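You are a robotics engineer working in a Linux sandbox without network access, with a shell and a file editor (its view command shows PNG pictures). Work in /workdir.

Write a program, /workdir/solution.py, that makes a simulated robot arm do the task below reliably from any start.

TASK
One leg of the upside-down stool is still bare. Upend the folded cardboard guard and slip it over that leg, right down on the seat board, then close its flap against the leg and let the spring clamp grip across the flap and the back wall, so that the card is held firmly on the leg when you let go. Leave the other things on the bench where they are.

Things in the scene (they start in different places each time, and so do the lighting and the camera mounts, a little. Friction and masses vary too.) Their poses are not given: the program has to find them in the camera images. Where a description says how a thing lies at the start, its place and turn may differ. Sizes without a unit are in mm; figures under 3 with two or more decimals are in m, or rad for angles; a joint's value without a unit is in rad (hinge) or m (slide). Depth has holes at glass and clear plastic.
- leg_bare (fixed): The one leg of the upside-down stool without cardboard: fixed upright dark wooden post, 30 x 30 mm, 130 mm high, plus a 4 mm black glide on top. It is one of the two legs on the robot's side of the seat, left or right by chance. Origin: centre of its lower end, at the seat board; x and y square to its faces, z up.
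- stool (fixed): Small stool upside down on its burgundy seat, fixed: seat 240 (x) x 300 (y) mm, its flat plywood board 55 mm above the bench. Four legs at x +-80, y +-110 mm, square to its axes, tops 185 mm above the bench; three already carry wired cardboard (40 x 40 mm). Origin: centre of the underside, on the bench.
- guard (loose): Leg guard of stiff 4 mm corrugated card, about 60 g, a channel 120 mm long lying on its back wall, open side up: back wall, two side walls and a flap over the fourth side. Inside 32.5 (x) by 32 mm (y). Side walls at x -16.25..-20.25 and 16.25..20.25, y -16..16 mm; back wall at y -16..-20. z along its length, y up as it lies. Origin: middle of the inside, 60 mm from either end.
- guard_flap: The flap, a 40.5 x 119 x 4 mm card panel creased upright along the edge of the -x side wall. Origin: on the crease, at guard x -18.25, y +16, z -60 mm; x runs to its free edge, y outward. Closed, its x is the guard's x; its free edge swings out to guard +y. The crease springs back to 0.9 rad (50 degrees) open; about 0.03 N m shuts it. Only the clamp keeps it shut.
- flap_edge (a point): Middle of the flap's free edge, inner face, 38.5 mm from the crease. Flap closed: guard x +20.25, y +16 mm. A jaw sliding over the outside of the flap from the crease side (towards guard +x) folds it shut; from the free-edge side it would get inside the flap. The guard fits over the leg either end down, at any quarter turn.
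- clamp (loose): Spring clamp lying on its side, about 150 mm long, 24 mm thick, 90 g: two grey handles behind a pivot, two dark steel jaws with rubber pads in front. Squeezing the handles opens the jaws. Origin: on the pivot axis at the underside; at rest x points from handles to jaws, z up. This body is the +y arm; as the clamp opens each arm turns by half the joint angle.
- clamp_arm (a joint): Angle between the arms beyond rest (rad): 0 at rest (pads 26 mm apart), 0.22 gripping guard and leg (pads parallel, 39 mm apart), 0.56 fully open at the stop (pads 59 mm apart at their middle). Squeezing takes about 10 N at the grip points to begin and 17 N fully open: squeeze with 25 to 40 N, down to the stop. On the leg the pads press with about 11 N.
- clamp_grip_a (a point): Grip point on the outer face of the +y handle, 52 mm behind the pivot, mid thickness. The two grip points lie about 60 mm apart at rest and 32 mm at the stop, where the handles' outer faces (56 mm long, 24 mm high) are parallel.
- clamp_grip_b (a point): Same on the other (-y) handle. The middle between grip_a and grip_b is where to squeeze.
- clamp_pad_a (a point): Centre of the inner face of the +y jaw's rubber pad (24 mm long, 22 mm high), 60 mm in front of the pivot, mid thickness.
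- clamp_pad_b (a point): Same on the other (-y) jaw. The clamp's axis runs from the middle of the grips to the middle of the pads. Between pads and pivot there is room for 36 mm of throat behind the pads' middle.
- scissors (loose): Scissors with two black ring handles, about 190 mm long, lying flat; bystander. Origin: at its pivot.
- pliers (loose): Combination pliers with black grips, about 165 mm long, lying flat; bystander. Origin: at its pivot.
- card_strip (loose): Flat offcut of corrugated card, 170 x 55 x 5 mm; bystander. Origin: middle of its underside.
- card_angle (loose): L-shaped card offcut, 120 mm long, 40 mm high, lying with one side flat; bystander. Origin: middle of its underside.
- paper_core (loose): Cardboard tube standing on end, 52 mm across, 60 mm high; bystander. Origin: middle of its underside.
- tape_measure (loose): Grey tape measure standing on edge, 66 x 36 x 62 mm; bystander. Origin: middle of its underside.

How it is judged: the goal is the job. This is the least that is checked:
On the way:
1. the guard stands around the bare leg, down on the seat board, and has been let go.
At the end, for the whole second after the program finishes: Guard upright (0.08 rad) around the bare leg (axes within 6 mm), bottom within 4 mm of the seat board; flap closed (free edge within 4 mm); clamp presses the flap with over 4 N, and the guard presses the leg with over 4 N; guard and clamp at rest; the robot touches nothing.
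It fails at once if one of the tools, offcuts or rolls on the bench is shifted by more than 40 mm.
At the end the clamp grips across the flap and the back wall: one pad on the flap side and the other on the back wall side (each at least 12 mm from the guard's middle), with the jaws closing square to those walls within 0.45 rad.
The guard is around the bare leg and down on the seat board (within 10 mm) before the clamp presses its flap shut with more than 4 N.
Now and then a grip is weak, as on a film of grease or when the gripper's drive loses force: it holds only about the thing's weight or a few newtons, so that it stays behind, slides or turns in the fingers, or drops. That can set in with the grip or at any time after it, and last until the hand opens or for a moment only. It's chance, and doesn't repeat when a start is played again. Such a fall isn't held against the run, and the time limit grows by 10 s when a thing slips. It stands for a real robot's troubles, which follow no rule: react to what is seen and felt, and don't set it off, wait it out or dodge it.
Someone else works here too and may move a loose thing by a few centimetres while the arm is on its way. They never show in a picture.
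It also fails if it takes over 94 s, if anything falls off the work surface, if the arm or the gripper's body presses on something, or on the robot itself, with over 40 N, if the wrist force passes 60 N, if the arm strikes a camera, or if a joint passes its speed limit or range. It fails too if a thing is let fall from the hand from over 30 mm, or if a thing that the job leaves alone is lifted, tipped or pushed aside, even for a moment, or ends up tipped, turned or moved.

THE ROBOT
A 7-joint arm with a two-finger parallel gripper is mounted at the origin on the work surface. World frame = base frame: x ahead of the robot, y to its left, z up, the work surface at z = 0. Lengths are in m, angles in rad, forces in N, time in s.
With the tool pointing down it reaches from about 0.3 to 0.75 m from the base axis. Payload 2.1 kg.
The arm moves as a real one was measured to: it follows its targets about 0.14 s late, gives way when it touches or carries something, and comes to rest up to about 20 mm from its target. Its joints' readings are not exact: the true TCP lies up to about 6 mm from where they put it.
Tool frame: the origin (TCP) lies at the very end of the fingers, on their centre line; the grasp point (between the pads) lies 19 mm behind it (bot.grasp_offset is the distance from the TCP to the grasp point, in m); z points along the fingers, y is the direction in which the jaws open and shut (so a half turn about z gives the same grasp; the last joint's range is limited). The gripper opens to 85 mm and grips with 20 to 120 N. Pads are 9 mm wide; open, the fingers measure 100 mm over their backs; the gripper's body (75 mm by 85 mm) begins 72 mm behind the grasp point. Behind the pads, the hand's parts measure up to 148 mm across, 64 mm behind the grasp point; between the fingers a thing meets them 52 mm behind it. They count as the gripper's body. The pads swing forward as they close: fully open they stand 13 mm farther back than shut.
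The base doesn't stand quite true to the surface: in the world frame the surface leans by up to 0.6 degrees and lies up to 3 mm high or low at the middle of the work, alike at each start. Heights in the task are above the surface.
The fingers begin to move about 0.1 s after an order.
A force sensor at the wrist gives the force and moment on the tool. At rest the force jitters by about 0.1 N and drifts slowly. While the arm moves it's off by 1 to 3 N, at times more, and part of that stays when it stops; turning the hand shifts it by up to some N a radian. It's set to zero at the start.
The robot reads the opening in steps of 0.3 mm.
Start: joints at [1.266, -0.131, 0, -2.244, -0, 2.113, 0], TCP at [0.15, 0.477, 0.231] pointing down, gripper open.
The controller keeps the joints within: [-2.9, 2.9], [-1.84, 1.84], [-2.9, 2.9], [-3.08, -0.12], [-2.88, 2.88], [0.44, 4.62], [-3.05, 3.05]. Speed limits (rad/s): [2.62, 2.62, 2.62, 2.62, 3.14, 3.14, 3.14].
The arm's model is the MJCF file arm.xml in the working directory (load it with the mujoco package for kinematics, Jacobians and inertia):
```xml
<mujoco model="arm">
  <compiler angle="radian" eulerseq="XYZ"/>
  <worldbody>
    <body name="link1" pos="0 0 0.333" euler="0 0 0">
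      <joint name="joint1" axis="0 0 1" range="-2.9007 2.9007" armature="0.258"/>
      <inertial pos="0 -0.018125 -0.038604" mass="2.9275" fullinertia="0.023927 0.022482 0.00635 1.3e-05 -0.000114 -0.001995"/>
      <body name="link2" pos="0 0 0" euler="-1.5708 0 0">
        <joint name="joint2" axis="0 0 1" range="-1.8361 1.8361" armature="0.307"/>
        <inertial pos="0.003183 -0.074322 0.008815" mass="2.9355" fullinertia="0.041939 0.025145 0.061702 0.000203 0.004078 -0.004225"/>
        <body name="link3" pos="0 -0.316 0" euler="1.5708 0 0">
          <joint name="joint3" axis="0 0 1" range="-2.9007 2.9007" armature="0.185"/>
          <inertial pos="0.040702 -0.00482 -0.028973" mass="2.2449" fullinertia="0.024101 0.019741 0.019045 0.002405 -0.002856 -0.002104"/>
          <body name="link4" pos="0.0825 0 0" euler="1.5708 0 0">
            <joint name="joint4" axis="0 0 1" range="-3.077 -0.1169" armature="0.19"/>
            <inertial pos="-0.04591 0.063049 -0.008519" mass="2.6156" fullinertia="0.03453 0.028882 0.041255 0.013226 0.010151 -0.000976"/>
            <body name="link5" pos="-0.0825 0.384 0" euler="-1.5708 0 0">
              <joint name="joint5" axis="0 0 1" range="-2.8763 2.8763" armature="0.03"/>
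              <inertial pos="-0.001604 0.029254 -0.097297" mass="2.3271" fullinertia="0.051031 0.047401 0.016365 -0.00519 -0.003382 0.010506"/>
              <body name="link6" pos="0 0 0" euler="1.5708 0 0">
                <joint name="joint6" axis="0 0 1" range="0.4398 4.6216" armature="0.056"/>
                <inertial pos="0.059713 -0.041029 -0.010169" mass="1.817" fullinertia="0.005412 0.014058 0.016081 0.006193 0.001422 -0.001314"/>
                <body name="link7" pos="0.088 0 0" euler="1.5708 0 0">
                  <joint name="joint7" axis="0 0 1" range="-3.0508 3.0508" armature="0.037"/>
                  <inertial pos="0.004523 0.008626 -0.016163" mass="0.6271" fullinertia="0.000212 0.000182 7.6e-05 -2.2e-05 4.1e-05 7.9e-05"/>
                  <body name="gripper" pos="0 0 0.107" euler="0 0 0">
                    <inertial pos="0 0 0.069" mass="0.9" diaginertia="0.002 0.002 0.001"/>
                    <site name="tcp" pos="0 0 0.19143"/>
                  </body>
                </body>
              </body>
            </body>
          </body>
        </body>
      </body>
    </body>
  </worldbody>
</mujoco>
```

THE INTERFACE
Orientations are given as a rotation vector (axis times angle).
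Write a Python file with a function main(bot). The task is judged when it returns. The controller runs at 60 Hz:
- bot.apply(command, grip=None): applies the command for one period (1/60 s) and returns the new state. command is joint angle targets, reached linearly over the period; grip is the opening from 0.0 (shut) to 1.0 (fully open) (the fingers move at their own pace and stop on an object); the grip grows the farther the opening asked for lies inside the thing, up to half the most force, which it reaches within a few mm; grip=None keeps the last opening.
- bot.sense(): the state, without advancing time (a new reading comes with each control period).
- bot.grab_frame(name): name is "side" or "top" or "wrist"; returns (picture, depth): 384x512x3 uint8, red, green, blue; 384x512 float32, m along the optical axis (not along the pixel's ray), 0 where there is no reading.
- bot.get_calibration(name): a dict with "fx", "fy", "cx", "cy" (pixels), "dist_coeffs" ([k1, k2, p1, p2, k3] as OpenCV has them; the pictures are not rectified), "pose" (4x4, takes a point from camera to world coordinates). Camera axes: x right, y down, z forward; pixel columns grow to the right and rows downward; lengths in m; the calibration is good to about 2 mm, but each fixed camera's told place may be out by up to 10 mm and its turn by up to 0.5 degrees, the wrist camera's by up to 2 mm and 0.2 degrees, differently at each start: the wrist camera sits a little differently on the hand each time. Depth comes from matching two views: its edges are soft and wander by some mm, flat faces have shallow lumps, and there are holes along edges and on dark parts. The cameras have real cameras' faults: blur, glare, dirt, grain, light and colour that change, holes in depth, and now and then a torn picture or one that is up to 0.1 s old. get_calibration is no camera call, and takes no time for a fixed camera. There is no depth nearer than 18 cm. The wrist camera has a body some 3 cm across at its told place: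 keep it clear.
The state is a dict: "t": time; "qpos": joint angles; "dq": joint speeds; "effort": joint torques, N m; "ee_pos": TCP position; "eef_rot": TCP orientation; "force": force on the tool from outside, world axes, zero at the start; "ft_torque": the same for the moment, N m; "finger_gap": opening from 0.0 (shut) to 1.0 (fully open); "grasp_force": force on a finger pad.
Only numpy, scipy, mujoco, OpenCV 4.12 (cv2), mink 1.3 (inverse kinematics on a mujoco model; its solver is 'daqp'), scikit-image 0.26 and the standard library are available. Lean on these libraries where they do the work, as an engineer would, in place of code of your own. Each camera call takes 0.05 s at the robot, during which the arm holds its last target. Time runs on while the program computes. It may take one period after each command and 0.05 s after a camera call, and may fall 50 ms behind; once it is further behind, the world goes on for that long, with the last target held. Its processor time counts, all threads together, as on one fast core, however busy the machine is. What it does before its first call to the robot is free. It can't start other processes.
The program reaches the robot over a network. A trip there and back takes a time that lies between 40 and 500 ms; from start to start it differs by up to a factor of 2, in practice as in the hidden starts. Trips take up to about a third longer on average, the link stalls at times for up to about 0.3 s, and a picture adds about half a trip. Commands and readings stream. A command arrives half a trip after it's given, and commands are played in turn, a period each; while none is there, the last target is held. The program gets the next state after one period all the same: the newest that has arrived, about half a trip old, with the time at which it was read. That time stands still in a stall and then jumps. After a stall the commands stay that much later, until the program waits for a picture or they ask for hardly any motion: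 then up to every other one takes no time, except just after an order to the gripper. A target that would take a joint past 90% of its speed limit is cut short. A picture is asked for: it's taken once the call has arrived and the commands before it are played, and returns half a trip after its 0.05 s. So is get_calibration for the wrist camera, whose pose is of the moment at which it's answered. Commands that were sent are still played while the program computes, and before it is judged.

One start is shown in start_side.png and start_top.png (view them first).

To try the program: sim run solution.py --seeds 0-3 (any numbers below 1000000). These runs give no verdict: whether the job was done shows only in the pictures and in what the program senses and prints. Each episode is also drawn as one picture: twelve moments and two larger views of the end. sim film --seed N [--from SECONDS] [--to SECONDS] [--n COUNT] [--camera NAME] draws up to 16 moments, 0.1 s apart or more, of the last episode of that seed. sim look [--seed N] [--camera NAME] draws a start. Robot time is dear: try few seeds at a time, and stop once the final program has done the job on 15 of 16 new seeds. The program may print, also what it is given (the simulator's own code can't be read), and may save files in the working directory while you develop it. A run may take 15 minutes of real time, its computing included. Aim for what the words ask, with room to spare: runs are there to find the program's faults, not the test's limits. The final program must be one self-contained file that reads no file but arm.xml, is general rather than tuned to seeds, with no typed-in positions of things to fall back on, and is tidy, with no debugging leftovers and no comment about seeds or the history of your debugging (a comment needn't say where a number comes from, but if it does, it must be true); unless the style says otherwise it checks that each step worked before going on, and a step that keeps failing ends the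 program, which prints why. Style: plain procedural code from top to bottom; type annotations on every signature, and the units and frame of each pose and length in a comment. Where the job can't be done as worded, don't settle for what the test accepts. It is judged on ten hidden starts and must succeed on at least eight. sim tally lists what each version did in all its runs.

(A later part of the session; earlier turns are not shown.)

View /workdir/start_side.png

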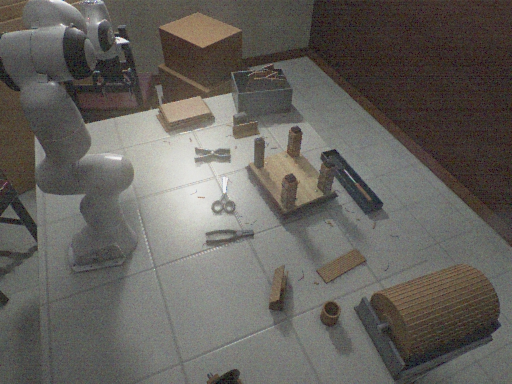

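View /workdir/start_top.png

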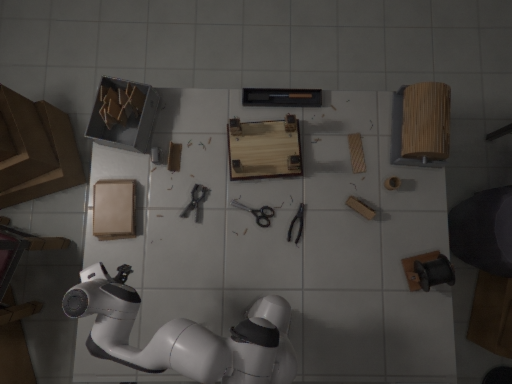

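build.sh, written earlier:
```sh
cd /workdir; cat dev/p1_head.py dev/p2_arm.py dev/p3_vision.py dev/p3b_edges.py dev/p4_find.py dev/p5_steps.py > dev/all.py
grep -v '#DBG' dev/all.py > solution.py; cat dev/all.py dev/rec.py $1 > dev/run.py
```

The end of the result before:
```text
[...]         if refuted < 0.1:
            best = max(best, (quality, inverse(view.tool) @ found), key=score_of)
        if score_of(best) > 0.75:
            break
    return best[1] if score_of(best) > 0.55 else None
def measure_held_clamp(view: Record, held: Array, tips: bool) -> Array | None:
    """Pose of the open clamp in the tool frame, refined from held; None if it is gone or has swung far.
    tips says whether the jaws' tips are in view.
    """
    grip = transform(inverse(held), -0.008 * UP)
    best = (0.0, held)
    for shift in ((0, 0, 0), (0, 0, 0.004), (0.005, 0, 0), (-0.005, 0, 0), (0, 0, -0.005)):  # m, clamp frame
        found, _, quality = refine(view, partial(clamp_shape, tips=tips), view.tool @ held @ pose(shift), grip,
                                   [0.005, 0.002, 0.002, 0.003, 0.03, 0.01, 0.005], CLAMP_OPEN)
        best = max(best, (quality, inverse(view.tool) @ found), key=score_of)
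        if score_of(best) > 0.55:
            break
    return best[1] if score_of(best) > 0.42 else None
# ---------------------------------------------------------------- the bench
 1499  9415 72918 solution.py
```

```bash
cd /workdir; cat dev/build.sh; cat solution.py | head -760
```

```bash
cd /workdir; sim tally | tail -40; wc -l solution.py dev/p*.py
```

```text
cd /workdir; cat dev/p1_head.py dev/p2_arm.py dev/p3_vision.py dev/p3b_edges.py dev/p4_find.py dev/p5_steps.py > dev/all.py
grep -v '#DBG' dev/all.py > solution.py; cat dev/all.py dev/rec.py $1 > dev/run.py
"""Slip the cardboard guard over the stool's bare leg and hold it there with the spring clamp.

Lengths are in m, angles in rad, forces in N, torques in N m and times in s. A pose is a 4x4 matrix
that takes points from the frame it names into the world frame, unless a comment names another.
A shape is a list of boxes, each (pose in the thing's own frame, half sizes along the box's axes).

The functions share three records:
  arm    the robot, its newest state, the joint reference q, the finger order grip (0 to 1), the
         network's lag (periods) and the wrist camera's lens and mount (pose in the tool frame)
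  world  the height map above (m), the world poses of the stool, the leg and (as first seen) guard
         and clamp, the bare leg's side, and seat, the guard's pose in the leg's frame once it is on
  thing  for guard or clamp: its shape, how to find and grasp it, the standoff to view it from (m,
         tool frame), where it was first taken (home, world pose) and whether it may have fallen
"""
from collections.abc import Callable
from functools import partial
from itertools import product
from operator import attrgetter, itemgetter
from types import SimpleNamespace
from typing import Any, NoReturn

import cv2
import mink
import mujoco
import numpy as np
from scipy import ndimage
from scipy.interpolate import CubicSpline
from scipy.optimize import least_squares
from scipy.spatial.transform import Rotation

Array = np.ndarray
Shape = list[tuple[Array, Array]]
Record = SimpleNamespace
Match = tuple[float, Array]  # score from 0 to 1, pose
Finder = Callable[[Record, Record, Array | None, bool], Match]

cv2.setNumThreads(1)
MODEL = mujoco.MjModel.from_xml_path("arm.xml")
DATA = mujoco.MjData(MODEL)
PERIOD = 1 / 60  # s
UP = np.array([0.0, 0.0, 1.0])  # world frame

# The arm's controller and joints, fitted to logged torques. Per joint, then per axis at the flange.
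JOINT_STIFFNESS = np.array([40.0, 30, 50, 25, 35, 25, 10])  # N m/rad
JOINT_DAMPING = np.array([4.0, 6, 5, 5, 3, 2, 1])  # N m s/rad
FLANGE_STIFFNESS = np.array([400.0, 400, 400, 15, 15, 15])  # N/m, N m/rad
FLANGE_DAMPING = np.array([37.0, 37, 37, 2, 2, 2])  # N s/m, N m s/rad
FRICTION = np.array([0.7, 1.45, 0.6, 0.8, 1.04, 0.46, 0.37])  # N m
TORQUE_BIAS = np.array([0.25, -1.25, 0.2, 0.82, 0, 0.08, 0])  # N m
CRUISE = np.array([1.3, 1.1, 1.3, 1.3, 1.9, 1.9, 2.2])  # rad/s, peak joint speeds
EASY_POSTURE = np.array([0.0, 0, 0, -2.0, 0, 2.2, 0])  # rad

JAW_SPAN = 0.085  # m between the open fingers
GRASP_DEPTH = 0.0187  # m from the TCP back to the grasp point
# Balls around the hand: centre x, y, z in the tool frame, and radius (m).
HAND_BALLS = np.array([
    [0, 0.045, -0.025, 0.012], [0, -0.045, -0.025, 0.012], [0, 0.048, -0.05, 0.016],
    [0, -0.048, -0.05, 0.016], [0, 0.05, -0.08, 0.026], [0, -0.05, -0.08, 0.026],
    [0, 0, -0.115, 0.045], [0, 0, -0.165, 0.045], [0, 0, -0.22, 0.055], [0, 0, -0.29, 0.06],
    [-0.076, -0.018, -0.171, 0.025]])

BOARD_HEIGHT = 0.055  # m above the bench
LEG_HEIGHT = 0.130  # m above the board, without the glide
GUARD_HALF = 0.060  # m, half the guard's length
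FLAP_OPEN = 0.9  # rad
CLAMP_OPEN = 0.545  # rad, as seen when squeezed
CLAMP_SHUT = 0.22  # rad, gripping guard and leg
GUARD_GRIP = np.array([0.0, 0.001, 0.052])  # m, guard frame: grasp point, the pads clear of the crease
SLANTS = {0.785: 0.0, 0.65: 0.5, 0.95: 0.7}  # rad between the tool and the guard's length: cost
FLAP_ROOM = 0.013  # m by which fingers across back wall and flap stand aside for the open flap
GUARD_SQUEEZE = 0.0385  # m, finger gap that holds the guard with about 30 N
CLAMP_SQUEEZE = 0.0295  # m, finger gap that holds the clamp at its stop with about 30 N
CLAMP_REACH = 0.044  # m from the clamp's pivot to the leg's axis; the pads' middle lies beyond
CLAMP_LEVEL = 0.048  # m from the board up to the clamp's underside
LIFT = 0.12  # m by which a thing is raised before it is carried
ATTEMPTS = 5

MAP_CORNER = np.array([0.2, -0.7])  # m, world x, y of the height map's first cell
MAP_CELL = 0.004  # m
MAP_SIZE = (175, 350)


def say(arm: Record, text: str) -> None:
    """Print what is going on, with the time (s)."""
    print(f"{arm.state['t']:5.1f} s  {text}")


def give_up(reason: str) -> NoReturn:
    """End the program; main prints the reason."""
    raise RuntimeError(reason)


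# ---------------------------------------------------------------- poses and shapes

def pose(position: Any = (0, 0, 0), rotvec: Any = (0, 0, 0)) -> Array:
    """Pose from a position (m) and a rotation vector (rad), both in the parent frame."""
    result = np.eye(4)
    result[:3, :3] = cv2.Rodrigues(np.array(rotvec, float))[0]
    result[:3, 3] = position
    return result


def pose_from_axes(position: Array, x_axis: Array, z_axis: Array) -> Array:
    """Pose from a position (m) and two unit axes at right angles, all in the parent frame."""
    result = pose(position)
    result[:3, :3] = np.column_stack([x_axis, np.cross(z_axis, x_axis), z_axis])
    return result


def inverse(frame: Array) -> Array:
    """Pose of the parent in the given frame."""
    return np.linalg.inv(frame)


def transform(frame: Array, points: Any) -> Array:
    """Points (m) taken from the given frame into its parent."""
    return np.asarray(points) @ frame[:3, :3].T + frame[:3, 3]


def turn_of(frame: Array) -> Array:
    """Rotation vector (rad) of a pose, in its parent frame."""
    return Rotation.from_matrix(frame[:3, :3]).as_rotvec()


def is_near(frame: Array, other: Array) -> bool:
    """Whether two poses in one frame are within 0.012 m and 0.15 rad of each other."""
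    change = inverse(frame) @ other
    return np.linalg.norm(change[:3, 3]) < 0.012 and np.linalg.norm(turn_of(change)) < 0.15


def raised(frame: Array, height: float) -> Array:
    """World pose moved up by height (m)."""
    return pose(height * UP) @ frame


def box(centre: Any, half: Any, turn: float = 0.0) -> tuple[Array, Array]:
    """Box from its centre and half sizes (m) and its turn about z (rad), in the thing's frame."""
    return pose(centre, (0, 0, turn)), np.array(half, float)


def guard_shape(flap: float = FLAP_OPEN) -> Shape:
    """The guard in its own frame (m), with the flap open by the given angle (rad)."""
    crease = pose((-0.01825, 0.016, 0), (0, 0, flap))
    return [box((0, -0.018, 0), (0.02025, 0.002, GUARD_HALF)),
            box((-0.01825, 0, 0), (0.002, 0.016, GUARD_HALF)),
            box((0.01825, 0, 0), (0.002, 0.016, GUARD_HALF)),
            box(transform(crease, (0.01825, 0.002, 0)), (0.02025, 0.002, 0.0595), flap)]


def clamp_shape(opening: float = 0.0, tips: bool = True) -> Shape:
    """The clamp about its pivot, x along its axis (m), opened by an angle (rad); with its jaws' tips or not."""
    # Bars of the +y side at rest, from handle to pad: one end, the other end, width, thickness.
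    bars = [((-0.0196, 0.0175), (-0.0746, 0.0333), 0.008, 0.024),
            ((0.0026, 0.0091), (-0.0204, 0.0158), 0.006, 0.018),
            ((0.0026, 0.0091), (0.0324, 0.0240), 0.006, 0.018),
            ((0.0324, 0.0240), (0.0730, 0.0190), 0.006, 0.018),
            ((0.0482, 0.0163), (0.0722, 0.0137), 0.004, 0.022)]
    shape = [box((0, 0, 0.012), (0.008, 0.007, 0.011))]
    for side in (1, -1):
        for start, end, width, thickness in bars if tips else bars[:3]:
            (x, y), (dx, dy) = np.add(start, end) / 2, np.subtract(end, start)
            frame, half = box((x, side * y, 0.012), (np.hypot(dx, dy) / 2, width / 2, thickness / 2),
                              side * np.arctan2(dy, dx))
            shape.append((pose(rotvec=(0, 0, side * opening / 2)) @ frame, half))
    return shape


def leg_shape(_angle: float = 0.0) -> Shape:
    """The bare leg in its own frame (m); having no joint, it ignores the angle that refine passes."""
    return [box((0, 0, LEG_HEIGHT / 2), (0.015, 0.015, LEG_HEIGHT / 2))]


def covered_shape(seat: Array, flap: float) -> Shape:
    """Leg and guard in the leg's frame (m), the guard at the pose seat with its flap at an angle (rad)."""
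    return leg_shape() + [(seat @ frame, half) for frame, half in guard_shape(flap)]


def stool_shape(bare_side: int) -> Shape:
    """The stool in its own frame (m); the bare leg is the near one on the side 1 (left), -1, or none (0)."""
    shape = [box((0, 0, BOARD_HEIGHT / 2), (0.12, 0.15, BOARD_HEIGHT / 2))]
    for x in (-1, 1):
        for y in (-1, 1):
            half = 0.015 if (x, y) == (-1, bare_side) else 0.020
            shape.append(box((0.08 * x, 0.11 * y, BOARD_HEIGHT + LEG_HEIGHT / 2),
                             (half, half, LEG_HEIGHT / 2)))
    return shape


# ---------------------------------------------------------------- kinematics

def tool_pose(q: Array) -> Array:
    """World pose of the TCP at the joint angles q (rad); leaves DATA at that posture."""
    DATA.qpos[:] = q
    mujoco.mj_kinematics(MODEL, DATA)
    result = pose(DATA.site("tcp").xpos)
    result[:3, :3] = DATA.site("tcp").xmat.reshape(3, 3)
    return result


def solve_ik(goal: Array, start: Array, rest: Array, margin: float) -> tuple[Array, bool]:
    """Joint angles (rad) that put the TCP at the world pose goal, and whether they do.

    They are sought from start, drawn towards rest and kept margin (rad) inside their ranges.
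    """
    configuration = mink.Configuration(MODEL, start)
    reach = mink.FrameTask("tcp", "site", 1.0, 0.3, lm_damping=0.1)
    reach.set_target(mink.SE3.from_matrix(goal))
    posture = mink.PostureTask(MODEL, 0.002 * np.array([0.3, 0.3, 1, 0.5, 0.7, 0.5, 0.7]))
    posture.set_target(rest)
    limits = [mink.ConfigurationLimit(MODEL, min_distance_from_limits=margin)]
    for _ in range(25):
        change = mink.solve_ik(configuration, [reach, posture], 1.0, "daqp", 1e-5, limits=limits)
        size = np.abs(change).max()
        configuration.integrate_inplace(change * 0.5 / max(size, 0.5), 1.0)
        if size < 1e-3:
            break
    error = reach.compute_error(configuration)
    return configuration.q, np.linalg.norm(error[:3]) < 0.001 and np.linalg.norm(error[3:]) < 0.005


def line_waypoints(q: Array, goals: list[Array], margin: float) -> Array | None:
    """Joint waypoints (rad) on straight lines from q through world TCP poses; None if out of reach.

    margin: see solve_ik.
    """
    waypoints = [q]
    for goal in goals:
        start = tool_pose(q)
        shift, turn = goal[:3, 3] - start[:3, 3], turn_of(inverse(start) @ goal)
        count = 2 + int(np.linalg.norm(shift) / 0.03 + np.linalg.norm(turn) / 0.15)
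        for share in np.arange(1, count + 1) / count:
            q, reached = solve_ik(pose(share * shift) @ start @ pose(rotvec=share * turn), q, q, margin)
            if not reached or np.abs(q - waypoints[-1]).max() > 0.6:
                return None
            waypoints.append(q)
    return np.array(waypoints)


def postures_for(goal: Array) -> list[Array]:
    """Joint angles (rad) for the world TCP pose goal, sought from several turns of wrist and elbow."""
    found = []
    for wrist, elbow in ((-2, 0), (0, 0), (2, 0), (-2.5, -1), (2.5, 1)):
        if elbow and any(abs(q[6]) < 2.6 for q in found):
            break
        bearing = np.arctan2(goal[1, 3], goal[0, 3])
        start = EASY_POSTURE + [bearing - elbow, -0.5 * abs(elbow), elbow, 0, 0, 0, wrist]
        q, reached = solve_ik(goal, start, EASY_POSTURE, 0.22)
        if reached and all(np.abs(q - other).max() > 0.3 for other in found):
            found.append(q)
    return found


def strain(q: Array) -> float:
    """Cost of a posture (rad): grows away from the easy posture and steeply near a joint's end."""
    room = np.minimum(q - MODEL.jnt_range[:, 0], MODEL.jnt_range[:, 1] - q)
    return float(0.3 * np.linalg.norm((q - EASY_POSTURE)[1:6]) + 3 * np.maximum(0, 0.4 - room).sum())


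def clearance(q: Array, obstacles: Array, held: Array | None = None) -> float:
    """Room (m) between the arm at q and its own base or the obstacles, tops of columns (world, m).

    held: further balls in the tool frame, laid out like HAND_BALLS.
    """
    balls = HAND_BALLS if held is None else np.vstack([HAND_BALLS, held])
    centres = transform(tool_pose(q), balls[:, :3])
    forearm = np.linspace(DATA.body("link4").xpos, DATA.body("link6").xpos, 4)
    centres, radii = np.vstack([centres, forearm]), np.r_[balls[:, 3], [0.07] * 4]
    offsets = centres[:, None] - obstacles[None]
    offsets[..., 2] = np.maximum(offsets[..., 2], 0)
    from_things = np.sqrt((offsets ** 2).sum(2).min(1)) - radii
    from_base = (np.linalg.norm(centres[:, :2], axis=1) - 0.12 - radii)[:len(balls)]
    return float(min(from_things.min(), from_base.min(), (centres[:, 2] + 0.02 - radii).min()))


# ---------------------------------------------------------------- motion

def connect(bot: Any) -> Record:
    """The record of the arm that the other functions share."""
    trips = []
    for _ in range(3):
        before = bot.sense()["t"]
        camera = bot.get_calibration("wrist")  # takes one trip over the network
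        trips.append(bot.sense()["t"] - before)
    state = bot.sense()
    q = np.array(state["qpos"])
    return Record(bot=bot, state=state, q=q, history=[q], trim=np.zeros(7), grip=1.0, lens=camera,
                  lag=int(np.clip(round(np.median(trips) / PERIOD), 2, 30)) + 1,  # periods
                  mount=inverse(tool_pose(q)) @ camera["pose"])  # camera in the tool frame


def tick(arm: Record, q: Array, speed: Array, acceleration: Array, stiff: bool = True) -> None:
    """Command one period of the reference q (rad), its speed and its acceleration.

    The arm is a soft spring with dry friction, so the target is led by the torque the motion needs.
    When stiff, what error remains is trimmed away too; otherwise the arm is left to give way.
    """
    arm.q = q
    arm.history = arm.history[-arm.lag:] + [q]
    error = arm.history[0] - arm.state["qpos"]
    tool_pose(q)
    mujoco.mj_comPos(MODEL, DATA)
    mujoco.mj_crb(MODEL, DATA)
    jacobian, inertial = np.zeros((6, 7)), np.zeros(7)
    mujoco.mj_jacBody(MODEL, DATA, jacobian[:3], jacobian[3:], MODEL.body("gripper").id)
    mujoco.mj_mulM(MODEL, DATA, inertial, acceleration)
    stiffness = np.diag(JOINT_STIFFNESS) + jacobian.T * FLANGE_STIFFNESS @ jacobian
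    damping = np.diag(JOINT_DAMPING) + jacobian.T * FLANGE_DAMPING @ jacobian
    gain = min(1.0, 6 / arm.lag) if stiff else 0.0
    friction = FRICTION * np.clip(speed / 0.01 + gain * np.clip(error / 0.002, -0.9, 0.9), -1, 1)
    if np.abs(speed).max() < 0.3:
        arm.trim += gain * 1.5 * PERIOD * FRICTION * np.clip(error / 0.003, -1, 1)
        arm.trim = np.clip(arm.trim, -FRICTION, FRICTION)
    else:
        arm.trim *= 0.95
    torque = inertial + damping @ speed + friction + TORQUE_BIAS + arm.trim
< truncated lines 318-474 >
...q(terms[on], points[on, 2])[0]
    return plane


def heights(points: Array, plane: Array) -> Array:
    """Heights (m) of world points above a plane from bench_plane."""
    return points[..., 2] - points[..., :2] @ plane[:2] - plane[2]


def map_cells(points: Array) -> tuple[Array, Array]:
    """Height map cell of each world point (m), and which of them lie on the map."""
    cells = np.floor((points[:, :2] - MAP_CORNER) / MAP_CELL).astype(int)
    return cells, ((cells >= 0) & (cells < MAP_SIZE)).all(1)


def height_map(views: list[Record]) -> Array:
    """Greatest height (m) above the bench seen in each cell; -1 where nothing was seen."""
    result = np.full(MAP_SIZE, -1.0)
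    for view in views:
        cells, inside = map_cells(view.points)
        above = heights(view.points[inside], bench_plane(view.points))
        np.maximum.at(result, tuple(cells[inside].T), above)
    return result


def map_tops(above: Array, lowest: float) -> Array:
    """World x, y and height (m) of the cells of a height map that are higher than lowest (m)."""
    cells = np.argwhere(above > lowest)
    return np.column_stack([MAP_CORNER + (cells + 0.5) * MAP_CELL, above[tuple(cells.T)]])


# ---------------------------------------------------------------- fitting shapes to depth

def faces_of(shape: Shape) -> tuple[Array, Array, Array]:
    """All faces of a shape, in its frame: centres (m), axes as rows (normal last), half sizes (m)."""
    centres, axes, halves = [], [], []
    for frame, half in shape:
        for order in ([1, 2, 0], [2, 0, 1], [0, 1, 2]):
            for sign in (1, -1):
                axes.append(frame[:3, order].T * [[1], [1], [sign]])
                centres.append(frame[:3, 3] + axes[-1][2] * half[order[2]])
                halves.append(half[order] * [1, 1, 0])
    return np.array(centres), np.array(axes), np.array(halves)


def facing(shape: Shape, eye: Array) -> tuple[Array, Array, Array]:
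    """The faces (see faces_of) that are turned towards the eye (m, in the shape's frame)."""
    centres, axes, halves = faces_of(shape)
    keep = ((eye - centres) * axes[:, 2]).sum(1) > 0
    return centres[keep], axes[keep], halves[keep]


def face_distances(faces: tuple[Array, Array, Array], points: Array) -> Array:
    """Distance (m) from each point to the nearest of the faces, all in one frame; below 0 behind it."""
    centres, axes, halves = faces
    local = (points @ axes.reshape(-1, 3).T).reshape(len(points), len(axes), 3)
    local -= (axes @ centres[..., None])[..., 0]
    squares = (np.maximum(np.abs(local) - halves, 0) ** 2).sum(2)
    rows, nearest = np.arange(len(points)), squares.argmin(1)
    return np.copysign(np.sqrt(squares[rows, nearest]), local[rows, nearest, 2])


def hidden(shape: Shape, eye: Array, points: Array) -> Array:
    """Which points the shape hides from the eye (m, all in the shape's frame)."""
    result = np.zeros(len(points), bool)
    for frame, half in shape:
        back = inverse(frame)
        start = transform(back, eye)
        ray = transform(back, points) - start + 1e-12
        near, far = (-(half - 2e-4) - start) / ray, (half - 2e-4 - start) / ray
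        enter, leave = np.minimum(near, far).max(1), np.maximum(near, far).min(1)
        result |= (enter < leave) & (enter < 1) & (leave > 0)
    return result


def inside(shape: Shape, frame: Array, points: Array, margin: float) -> Array:
    """Which world points (m) lie within margin (m) of the shape at the world pose frame."""
    result = np.zeros(len(points), bool)
    for part, half in shape:
        result |= (np.abs(transform(inverse(frame @ part), points)) < half + margin).all(1)
    return result


def nudged(frame: Array, change: Array) -> Array:
    """World pose shifted by change[:3] (m) and turned in place by change[3:] (rad), world axes."""
    result = pose(frame[:3, 3] + change[:3], change[3:])
    result[:3, :3] = result[:3, :3] @ frame[:3, :3]
    return result


def fit_cloud(shape: Shape, start: Array, points: Array, eye: Array, level: bool = True) -> Array:
    """World pose near start at which a shape fits world points (m) seen from the eye (world, m).

    If level, the shape only slides and turns as it would on the bench.
    """
    faces = facing(shape, transform(inverse(start), eye))
    points = thinned(points, 250)
    freedoms = np.diag([0.01, 0.01, 0.01, 0.2, 0.2, 0.2])[[0, 1, 5] if level else slice(None)]

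    def residuals(x: Array) -> Array:
        return face_distances(faces, transform(inverse(nudged(start, x @ freedoms)), points))

    fit = least_squares(residuals, np.zeros(len(freedoms)), loss="soft_l1", f_scale=0.0015,
                        ftol=1e-3, max_nfev=12)
    return nudged(start, fit.x @ freedoms)


def support(view: Record, shape: Shape, frame: Array, tolerance: float) -> tuple[float, float]:
    """How the depth bears out the shape at the world pose frame.

    Returns the shares of its surface in view that are met within tolerance (m), and seen through.
    """
    eye = transform(inverse(frame), view.eye)
    samples = []
    for centre, axes, half in zip(*facing(shape, eye)):
        squareness = axes[2] @ (eye - centre) / np.linalg.norm(eye - centre)
        if squareness > 0.3:
            u, v = (np.linspace(-size, size, 2 * max(1, int(size / 0.003)) + 1)[1::2] for size in half[:2])
            samples.append((centre + u[:, None, None] * axes[0] + v[None, :, None] * axes[1]).reshape(-1, 3))
    if not samples:
        return 0.0, 0.0
    samples = np.vstack(samples)
    pixels, expected = project(view, transform(frame, samples[~hidden(shape, eye, samples)]))
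    measured = ndimage.map_coordinates(view.depth, pixels.T[::-1], order=0, cval=-1)
    measured, expected = measured[measured >= 0], expected[measured >= 0]
    if len(measured) < 10:
        return 0.0, 0.0
    return (float(np.mean(np.abs(measured - expected) < tolerance)),
            float(np.mean(measured > expected + 2 * tolerance)))


# ---------------------------------------------------------------- fitting shapes to edges and depth

def outline(shape: Shape, eye: Array) -> tuple[Array, Array]:
    """Points (m) on the shape's visible silhouette edges and the edges' directions, in its frame."""
    points, directions, owners = [], [], []
    for index, (frame, half) in enumerate(shape):
        local_eye = transform(inverse(frame), eye)
        for a, b, c in ((0, 1, 2), (1, 2, 0), (2, 0, 1)):
            count = int(np.clip(half[c] / 0.0015, 2, 24))
            for sign_a, sign_b in ((1, 1), (1, -1), (-1, 1), (-1, -1)):
                if (sign_a * local_eye[a] > half[a]) != (sign_b * local_eye[b] > half[b]):
                    edge = np.zeros((count, 3))
                    edge[:, a], edge[:, b] = sign_a * half[a], sign_b * half[b]
                    edge[:, c] = np.linspace(-half[c], half[c], count + 2)[1:-1]
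                    points.append(transform(frame, edge))
                    directions.append(np.tile(frame[:3, c], (count, 1)))
                    owners.append(np.full(count, index))
    points, directions, owners = np.vstack(points), np.vstack(directions), np.concatenate(owners)
    keep = ~hidden(shape, eye, points)
    for index, part in enumerate(shape):
        keep &= (owners == index) | ~inside([part], np.eye(4), points, 0.0005)
    return points[keep], directions[keep]


def match_edges(view: Record, shape: Shape, frame: Array, reach: int) -> tuple[Array, Array, Array, Array]:
    """Look for the outline of the shape at the world pose frame, up to reach pixels to either side.

    Returns the outline's points (m, shape's frame), its normals in the picture, the pixels of the
    edges found, and their contrast (grey levels a pixel).
    """
    points, directions = outline(shape, transform(inverse(frame), view.eye))
    pixels = project(view, transform(frame, points))[0]
    along = project(view, transform(frame, points + 0.001 * directions))[0] - pixels
    along /= np.linalg.norm(along, axis=1, keepdims=True)
    normals = along[:, ::-1] * [1, -1]
    keep = ((pixels > 4) & (pixels < np.array(view.depth.shape[::-1]) - 5)).all(1)
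    points, pixels, along, normals = points[keep], pixels[keep], along[keep], normals[keep]
    if not len(points):
        return points, normals, pixels, np.zeros(0)
    steps = np.arange(-reach - 0.5, reach + 0.6, 0.25)
    profiles = sum(cv2.remap(view.picture, (pixels[:, None] + steps[:, None] * normals[:, None]
                                            + side * along[:, None]).astype(np.float32), None,
                             cv2.INTER_CUBIC, borderMode=cv2.BORDER_REPLICATE).astype(float)
                   for side in (-1.5, 0, 1.5)) / 3
    contrast = np.linalg.norm(profiles[:, 4:] - profiles[:, :-4], axis=2) / np.sqrt(3)
    steps = steps[2:-2]
    peaks = contrast * (contrast == ndimage.maximum_filter1d(contrast, 7, axis=1))
    peaks[:, [0, -1]] = 0
    best = (peaks * np.exp(-(steps / reach) ** 2)).argmax(1)
    return points, normals, pixels + steps[best, None] * normals, peaks[np.arange(len(best)), best]


def refine(view: Record, shape_of: Callable[[float], Shape], start: Array, pivot: Any, doubt: Any,
           angle: float = 0.0) -> tuple[Array, float, float]:
    """Fit a thing to the edges and the depth in a view, from the world pose start.

    shape_of gives the thing's shape for its joint angle (rad). doubt says how far off the start may
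    be: three shifts (m) and three turns about pivot (m), all in the thing's frame, then the angle.
    Returns the world pose, the angle, and the share of the outline that lies on an edge.
    """
    doubt = np.array(doubt)
    nearby = view.points[np.linalg.norm(view.points - start[:3, 3], axis=1) < 0.17]

    def placed(x: Array) -> tuple[Array, float]:
        change = x * doubt
        return start @ pose(change[:3] + pivot, change[3:6]) @ pose(np.negative(pivot)), angle + change[6]

    x = np.zeros(7)
    for reach in (12, 8, 5, 3, 2):  # pixels
        frame, bend = placed(x)
        shape, bent = shape_of(bend), shape_of(bend + 0.01)
        eye = transform(inverse(frame), view.eye)
        points, normals, found, contrast = match_edges(view, shape, frame, reach)
        swing = np.zeros_like(points)  # how the points move with the angle, m/rad
        for part, (other, _) in zip(shape, bent):
            mine = inside([part], np.eye(4), points, 1e-5)
            swing[mine] = (transform(other @ inverse(part[0]), points[mine]) - points[mine]) / 0.01
        faces = facing(shape, eye)
        face_swing = [(b - a) / 0.01 for a, b in zip(faces_of(shape), faces_of(bent))]
        turned = ((eye - faces_of(shape)[0]) * faces_of(shape)[1][:, 2]).sum(1) > 0
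        cloud = thinned(nearby[inside(shape, frame, nearby, 0.001 * reach + 0.001)], 250)
        weights = np.clip((contrast - 2) / 6, 0, 1)

        def residuals(x: Array) -> Array:
            trial, trial_bend = placed(x)
            more = trial_bend - bend
            pixels = project(view, transform(trial, points + more * swing))[0]
            edges = ((pixels - found) * normals).sum(1) / (0.3 * reach)
            depths = face_distances(tuple(f + more * s[turned] for f, s in zip(faces, face_swing)),
                                    transform(inverse(trial), cloud)) / (0.0005 + 0.0003 * reach)
            return np.r_[weights * np.arcsinh(edges), 0.6 * np.arcsinh(depths), x]

        x = least_squares(residuals, x, loss="soft_l1", f_scale=1.0, ftol=1e-3, max_nfev=5).x
    frame, bend = placed(x)
    points, _, found, contrast = match_edges(view, shape_of(bend), frame, 2)
    misses = np.linalg.norm(project(view, transform(frame, points))[0] - found, axis=1)
    hits = np.clip((contrast - 2) / 3, 0, 1) * np.exp(-(misses / 1.2) ** 2)
    return frame, bend, float(hits.sum() / max(len(hits), 20))


# ---------------------------------------------------------------- finding things

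def find_stool(views: list[Record]) -> tuple[Array, int]:
    """World pose of the stool, and the side of its bare leg (see stool_shape)."""
    above = height_map(views)
    signs = (above > 0.04).astype(np.float32) - ((above > -0.5) & (above < 0.02))
    grid = (np.mgrid[-55:56, -55:56] * MAP_CELL).transpose(1, 2, 0)
    best = (0.0, np.eye(4))
    for yaw in np.arange(-0.75, 0.76, 0.075):
        outside = (np.abs(grid @ pose(rotvec=yaw * UP)[:2, :2]) - [0.12, 0.15]).max(2)
        template = (outside < 0).astype(np.float32) - ((outside > 0) & (outside < 0.03))
        scores = cv2.filter2D(signs, -1, template, borderType=cv2.BORDER_CONSTANT)
        cell = np.array(np.unravel_index(scores.argmax(), MAP_SIZE))
        if scores.max() > best[0]:
            best = (scores.max(), pose([*(MAP_CORNER + (cell + 0.5) * MAP_CELL), 0], yaw * UP))

    view = views[np.argmax([support(view, stool_shape(0), best[1], 0.01)[0] for view in views])]
    plane = bench_plane(view.points)
    stool = raised(best[1], -heights(best[1][:3, 3], plane))
    points = view.points[heights(view.points, plane) > BOARD_HEIGHT + 0.015]
    points = points[inside(stool_shape(0)[1:], stool, points, 0.02)]
    if len(points) < 200:
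        give_up("the stool was not found")
    stool = fit_cloud(stool_shape(0), stool, points, view.eye)
    # The bare leg is the thinner of the two near ones.
    widths = {1: 0.0, -1: 0.0}
    for other in views:
        local = transform(inverse(stool), other.points[other.points[:, 2] > BOARD_HEIGHT + 0.03])
        for side in widths:
            across = local[(np.abs(local - [-0.08, 0.11 * side, 0.125]) < [0.032, 0.032, 0.04]).all(1), 1]
            if len(across) > 30:
                widths[side] = max(widths[side], np.ptp(np.percentile(across, [4, 96])))
    side = min(widths, key=widths.get)
    return fit_cloud(stool_shape(side), stool, points, view.eye), side


def loose_heaps(view: Record, world: Record, near: Array | None) -> list[Record]:
    """Separate heaps of world points (m) on the bench or the seat board, about near (world, m) if given.

    Each has the world height of what it stands on, its own height above that, and the centre, sides
    and yaw of the rectangle around it.
    """
    plane = bench_plane(view.points)
    above = heights(view.points, plane)
    points = view.points[(above > 0.013) & (above < 0.2) & map_cells(view.points)[1]]
    points = thinned(points, 15000)
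    stool = raised(world.stool, -heights(world.stool[:3, 3], plane))
    points = points[~inside(stool_shape(world.bare_side), stool, points, 0.009)]
    if world.seat is not None:
        for flap in (0.0, FLAP_OPEN):
            points = points[~inside(guard_shape(flap), world.leg @ world.seat, points, 0.006)]
    cells = tuple(map_cells(points)[0].T)
    taken = np.zeros(MAP_SIZE, bool)
    taken[cells] = True
    labels = ndimage.label(ndimage.binary_dilation(taken), np.ones((3, 3)))[0][cells]
    heaps = []
    for label in np.nonzero(np.bincount(labels) > 60)[0]:
        heap = points[labels == label]
```

```text
versions 1-6: 16 runs
version 7, dev/run.py: 1 runs, on seeds 12; peak wrist force 10 N, highest fall 0 mm, largest shift of a thing to be left alone 0 mm
version 8, dev/run.py: 3 runs, on seeds 13-15; peak wrist force 7 N, highest fall 0 mm, largest shift of a thing to be left alone 0 mm
version 9, dev/run.py: 4 runs, on seeds 14-17; peak wrist force 9 N, highest fall 342 mm, largest shift of a thing to be left alone 0 mm
version 10, dev/run.py: 2 runs, on seeds 15-16; peak wrist force 33 N, highest fall 228 mm, largest shift of a thing to be left alone 0 mm
version 11, dev/run.py: 2 runs, on seeds 18-19; peak wrist force 5 N, highest fall 0 mm, largest shift of a thing to be left alone 0 mm
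version 12, dev/run.py: 1 runs, on seeds 15; peak wrist force 17 N, highest fall 198 mm, largest shift of a thing to be left alone 0 mm
version 13, dev/run.py: 2 runs, on seeds 20-21; peak wrist force 24 N, highest fall 44 mm, largest shift of a thing to be left alone 0 mm
version 14, dev/run.py: 1 runs, on seeds 22; peak wrist force 6 N, highest fall 0 mm, largest shift of a thing to be left alone 0 mm
version 15, dev/run.py: 1 runs, on seeds 23; peak wrist force 16 N, highest fall 0 mm, largest shift of a thing to be left alone 0 mm
version 16, dev/run.py: 2 runs, on seeds 24-25; peak wrist force 4 N, highest fall 93 mm, largest shift of a thing to be left alone 0 mm
version 17, dev/run.py: 1 runs, on seeds 22; peak wrist force 5 N, highest fall 0 mm, largest shift of a thing to be left alone 0 mm
version 18, dev/run.py: 2 runs, on seeds 24-25; peak wrist force 6 N, highest fall 91 mm, largest shift of a thing to be left alone 0 mm
The program as it stands hasn't run.
  1499 solution.py
   188 dev/p1_head.py
   235 dev/p2_arm.py
   180 dev/p3_vision.py
   100 dev/p3b_edges.py
   185 dev/p4_find.py
    77 dev/p4_v1.py
   629 dev/p5_steps.py
  3093 total
```

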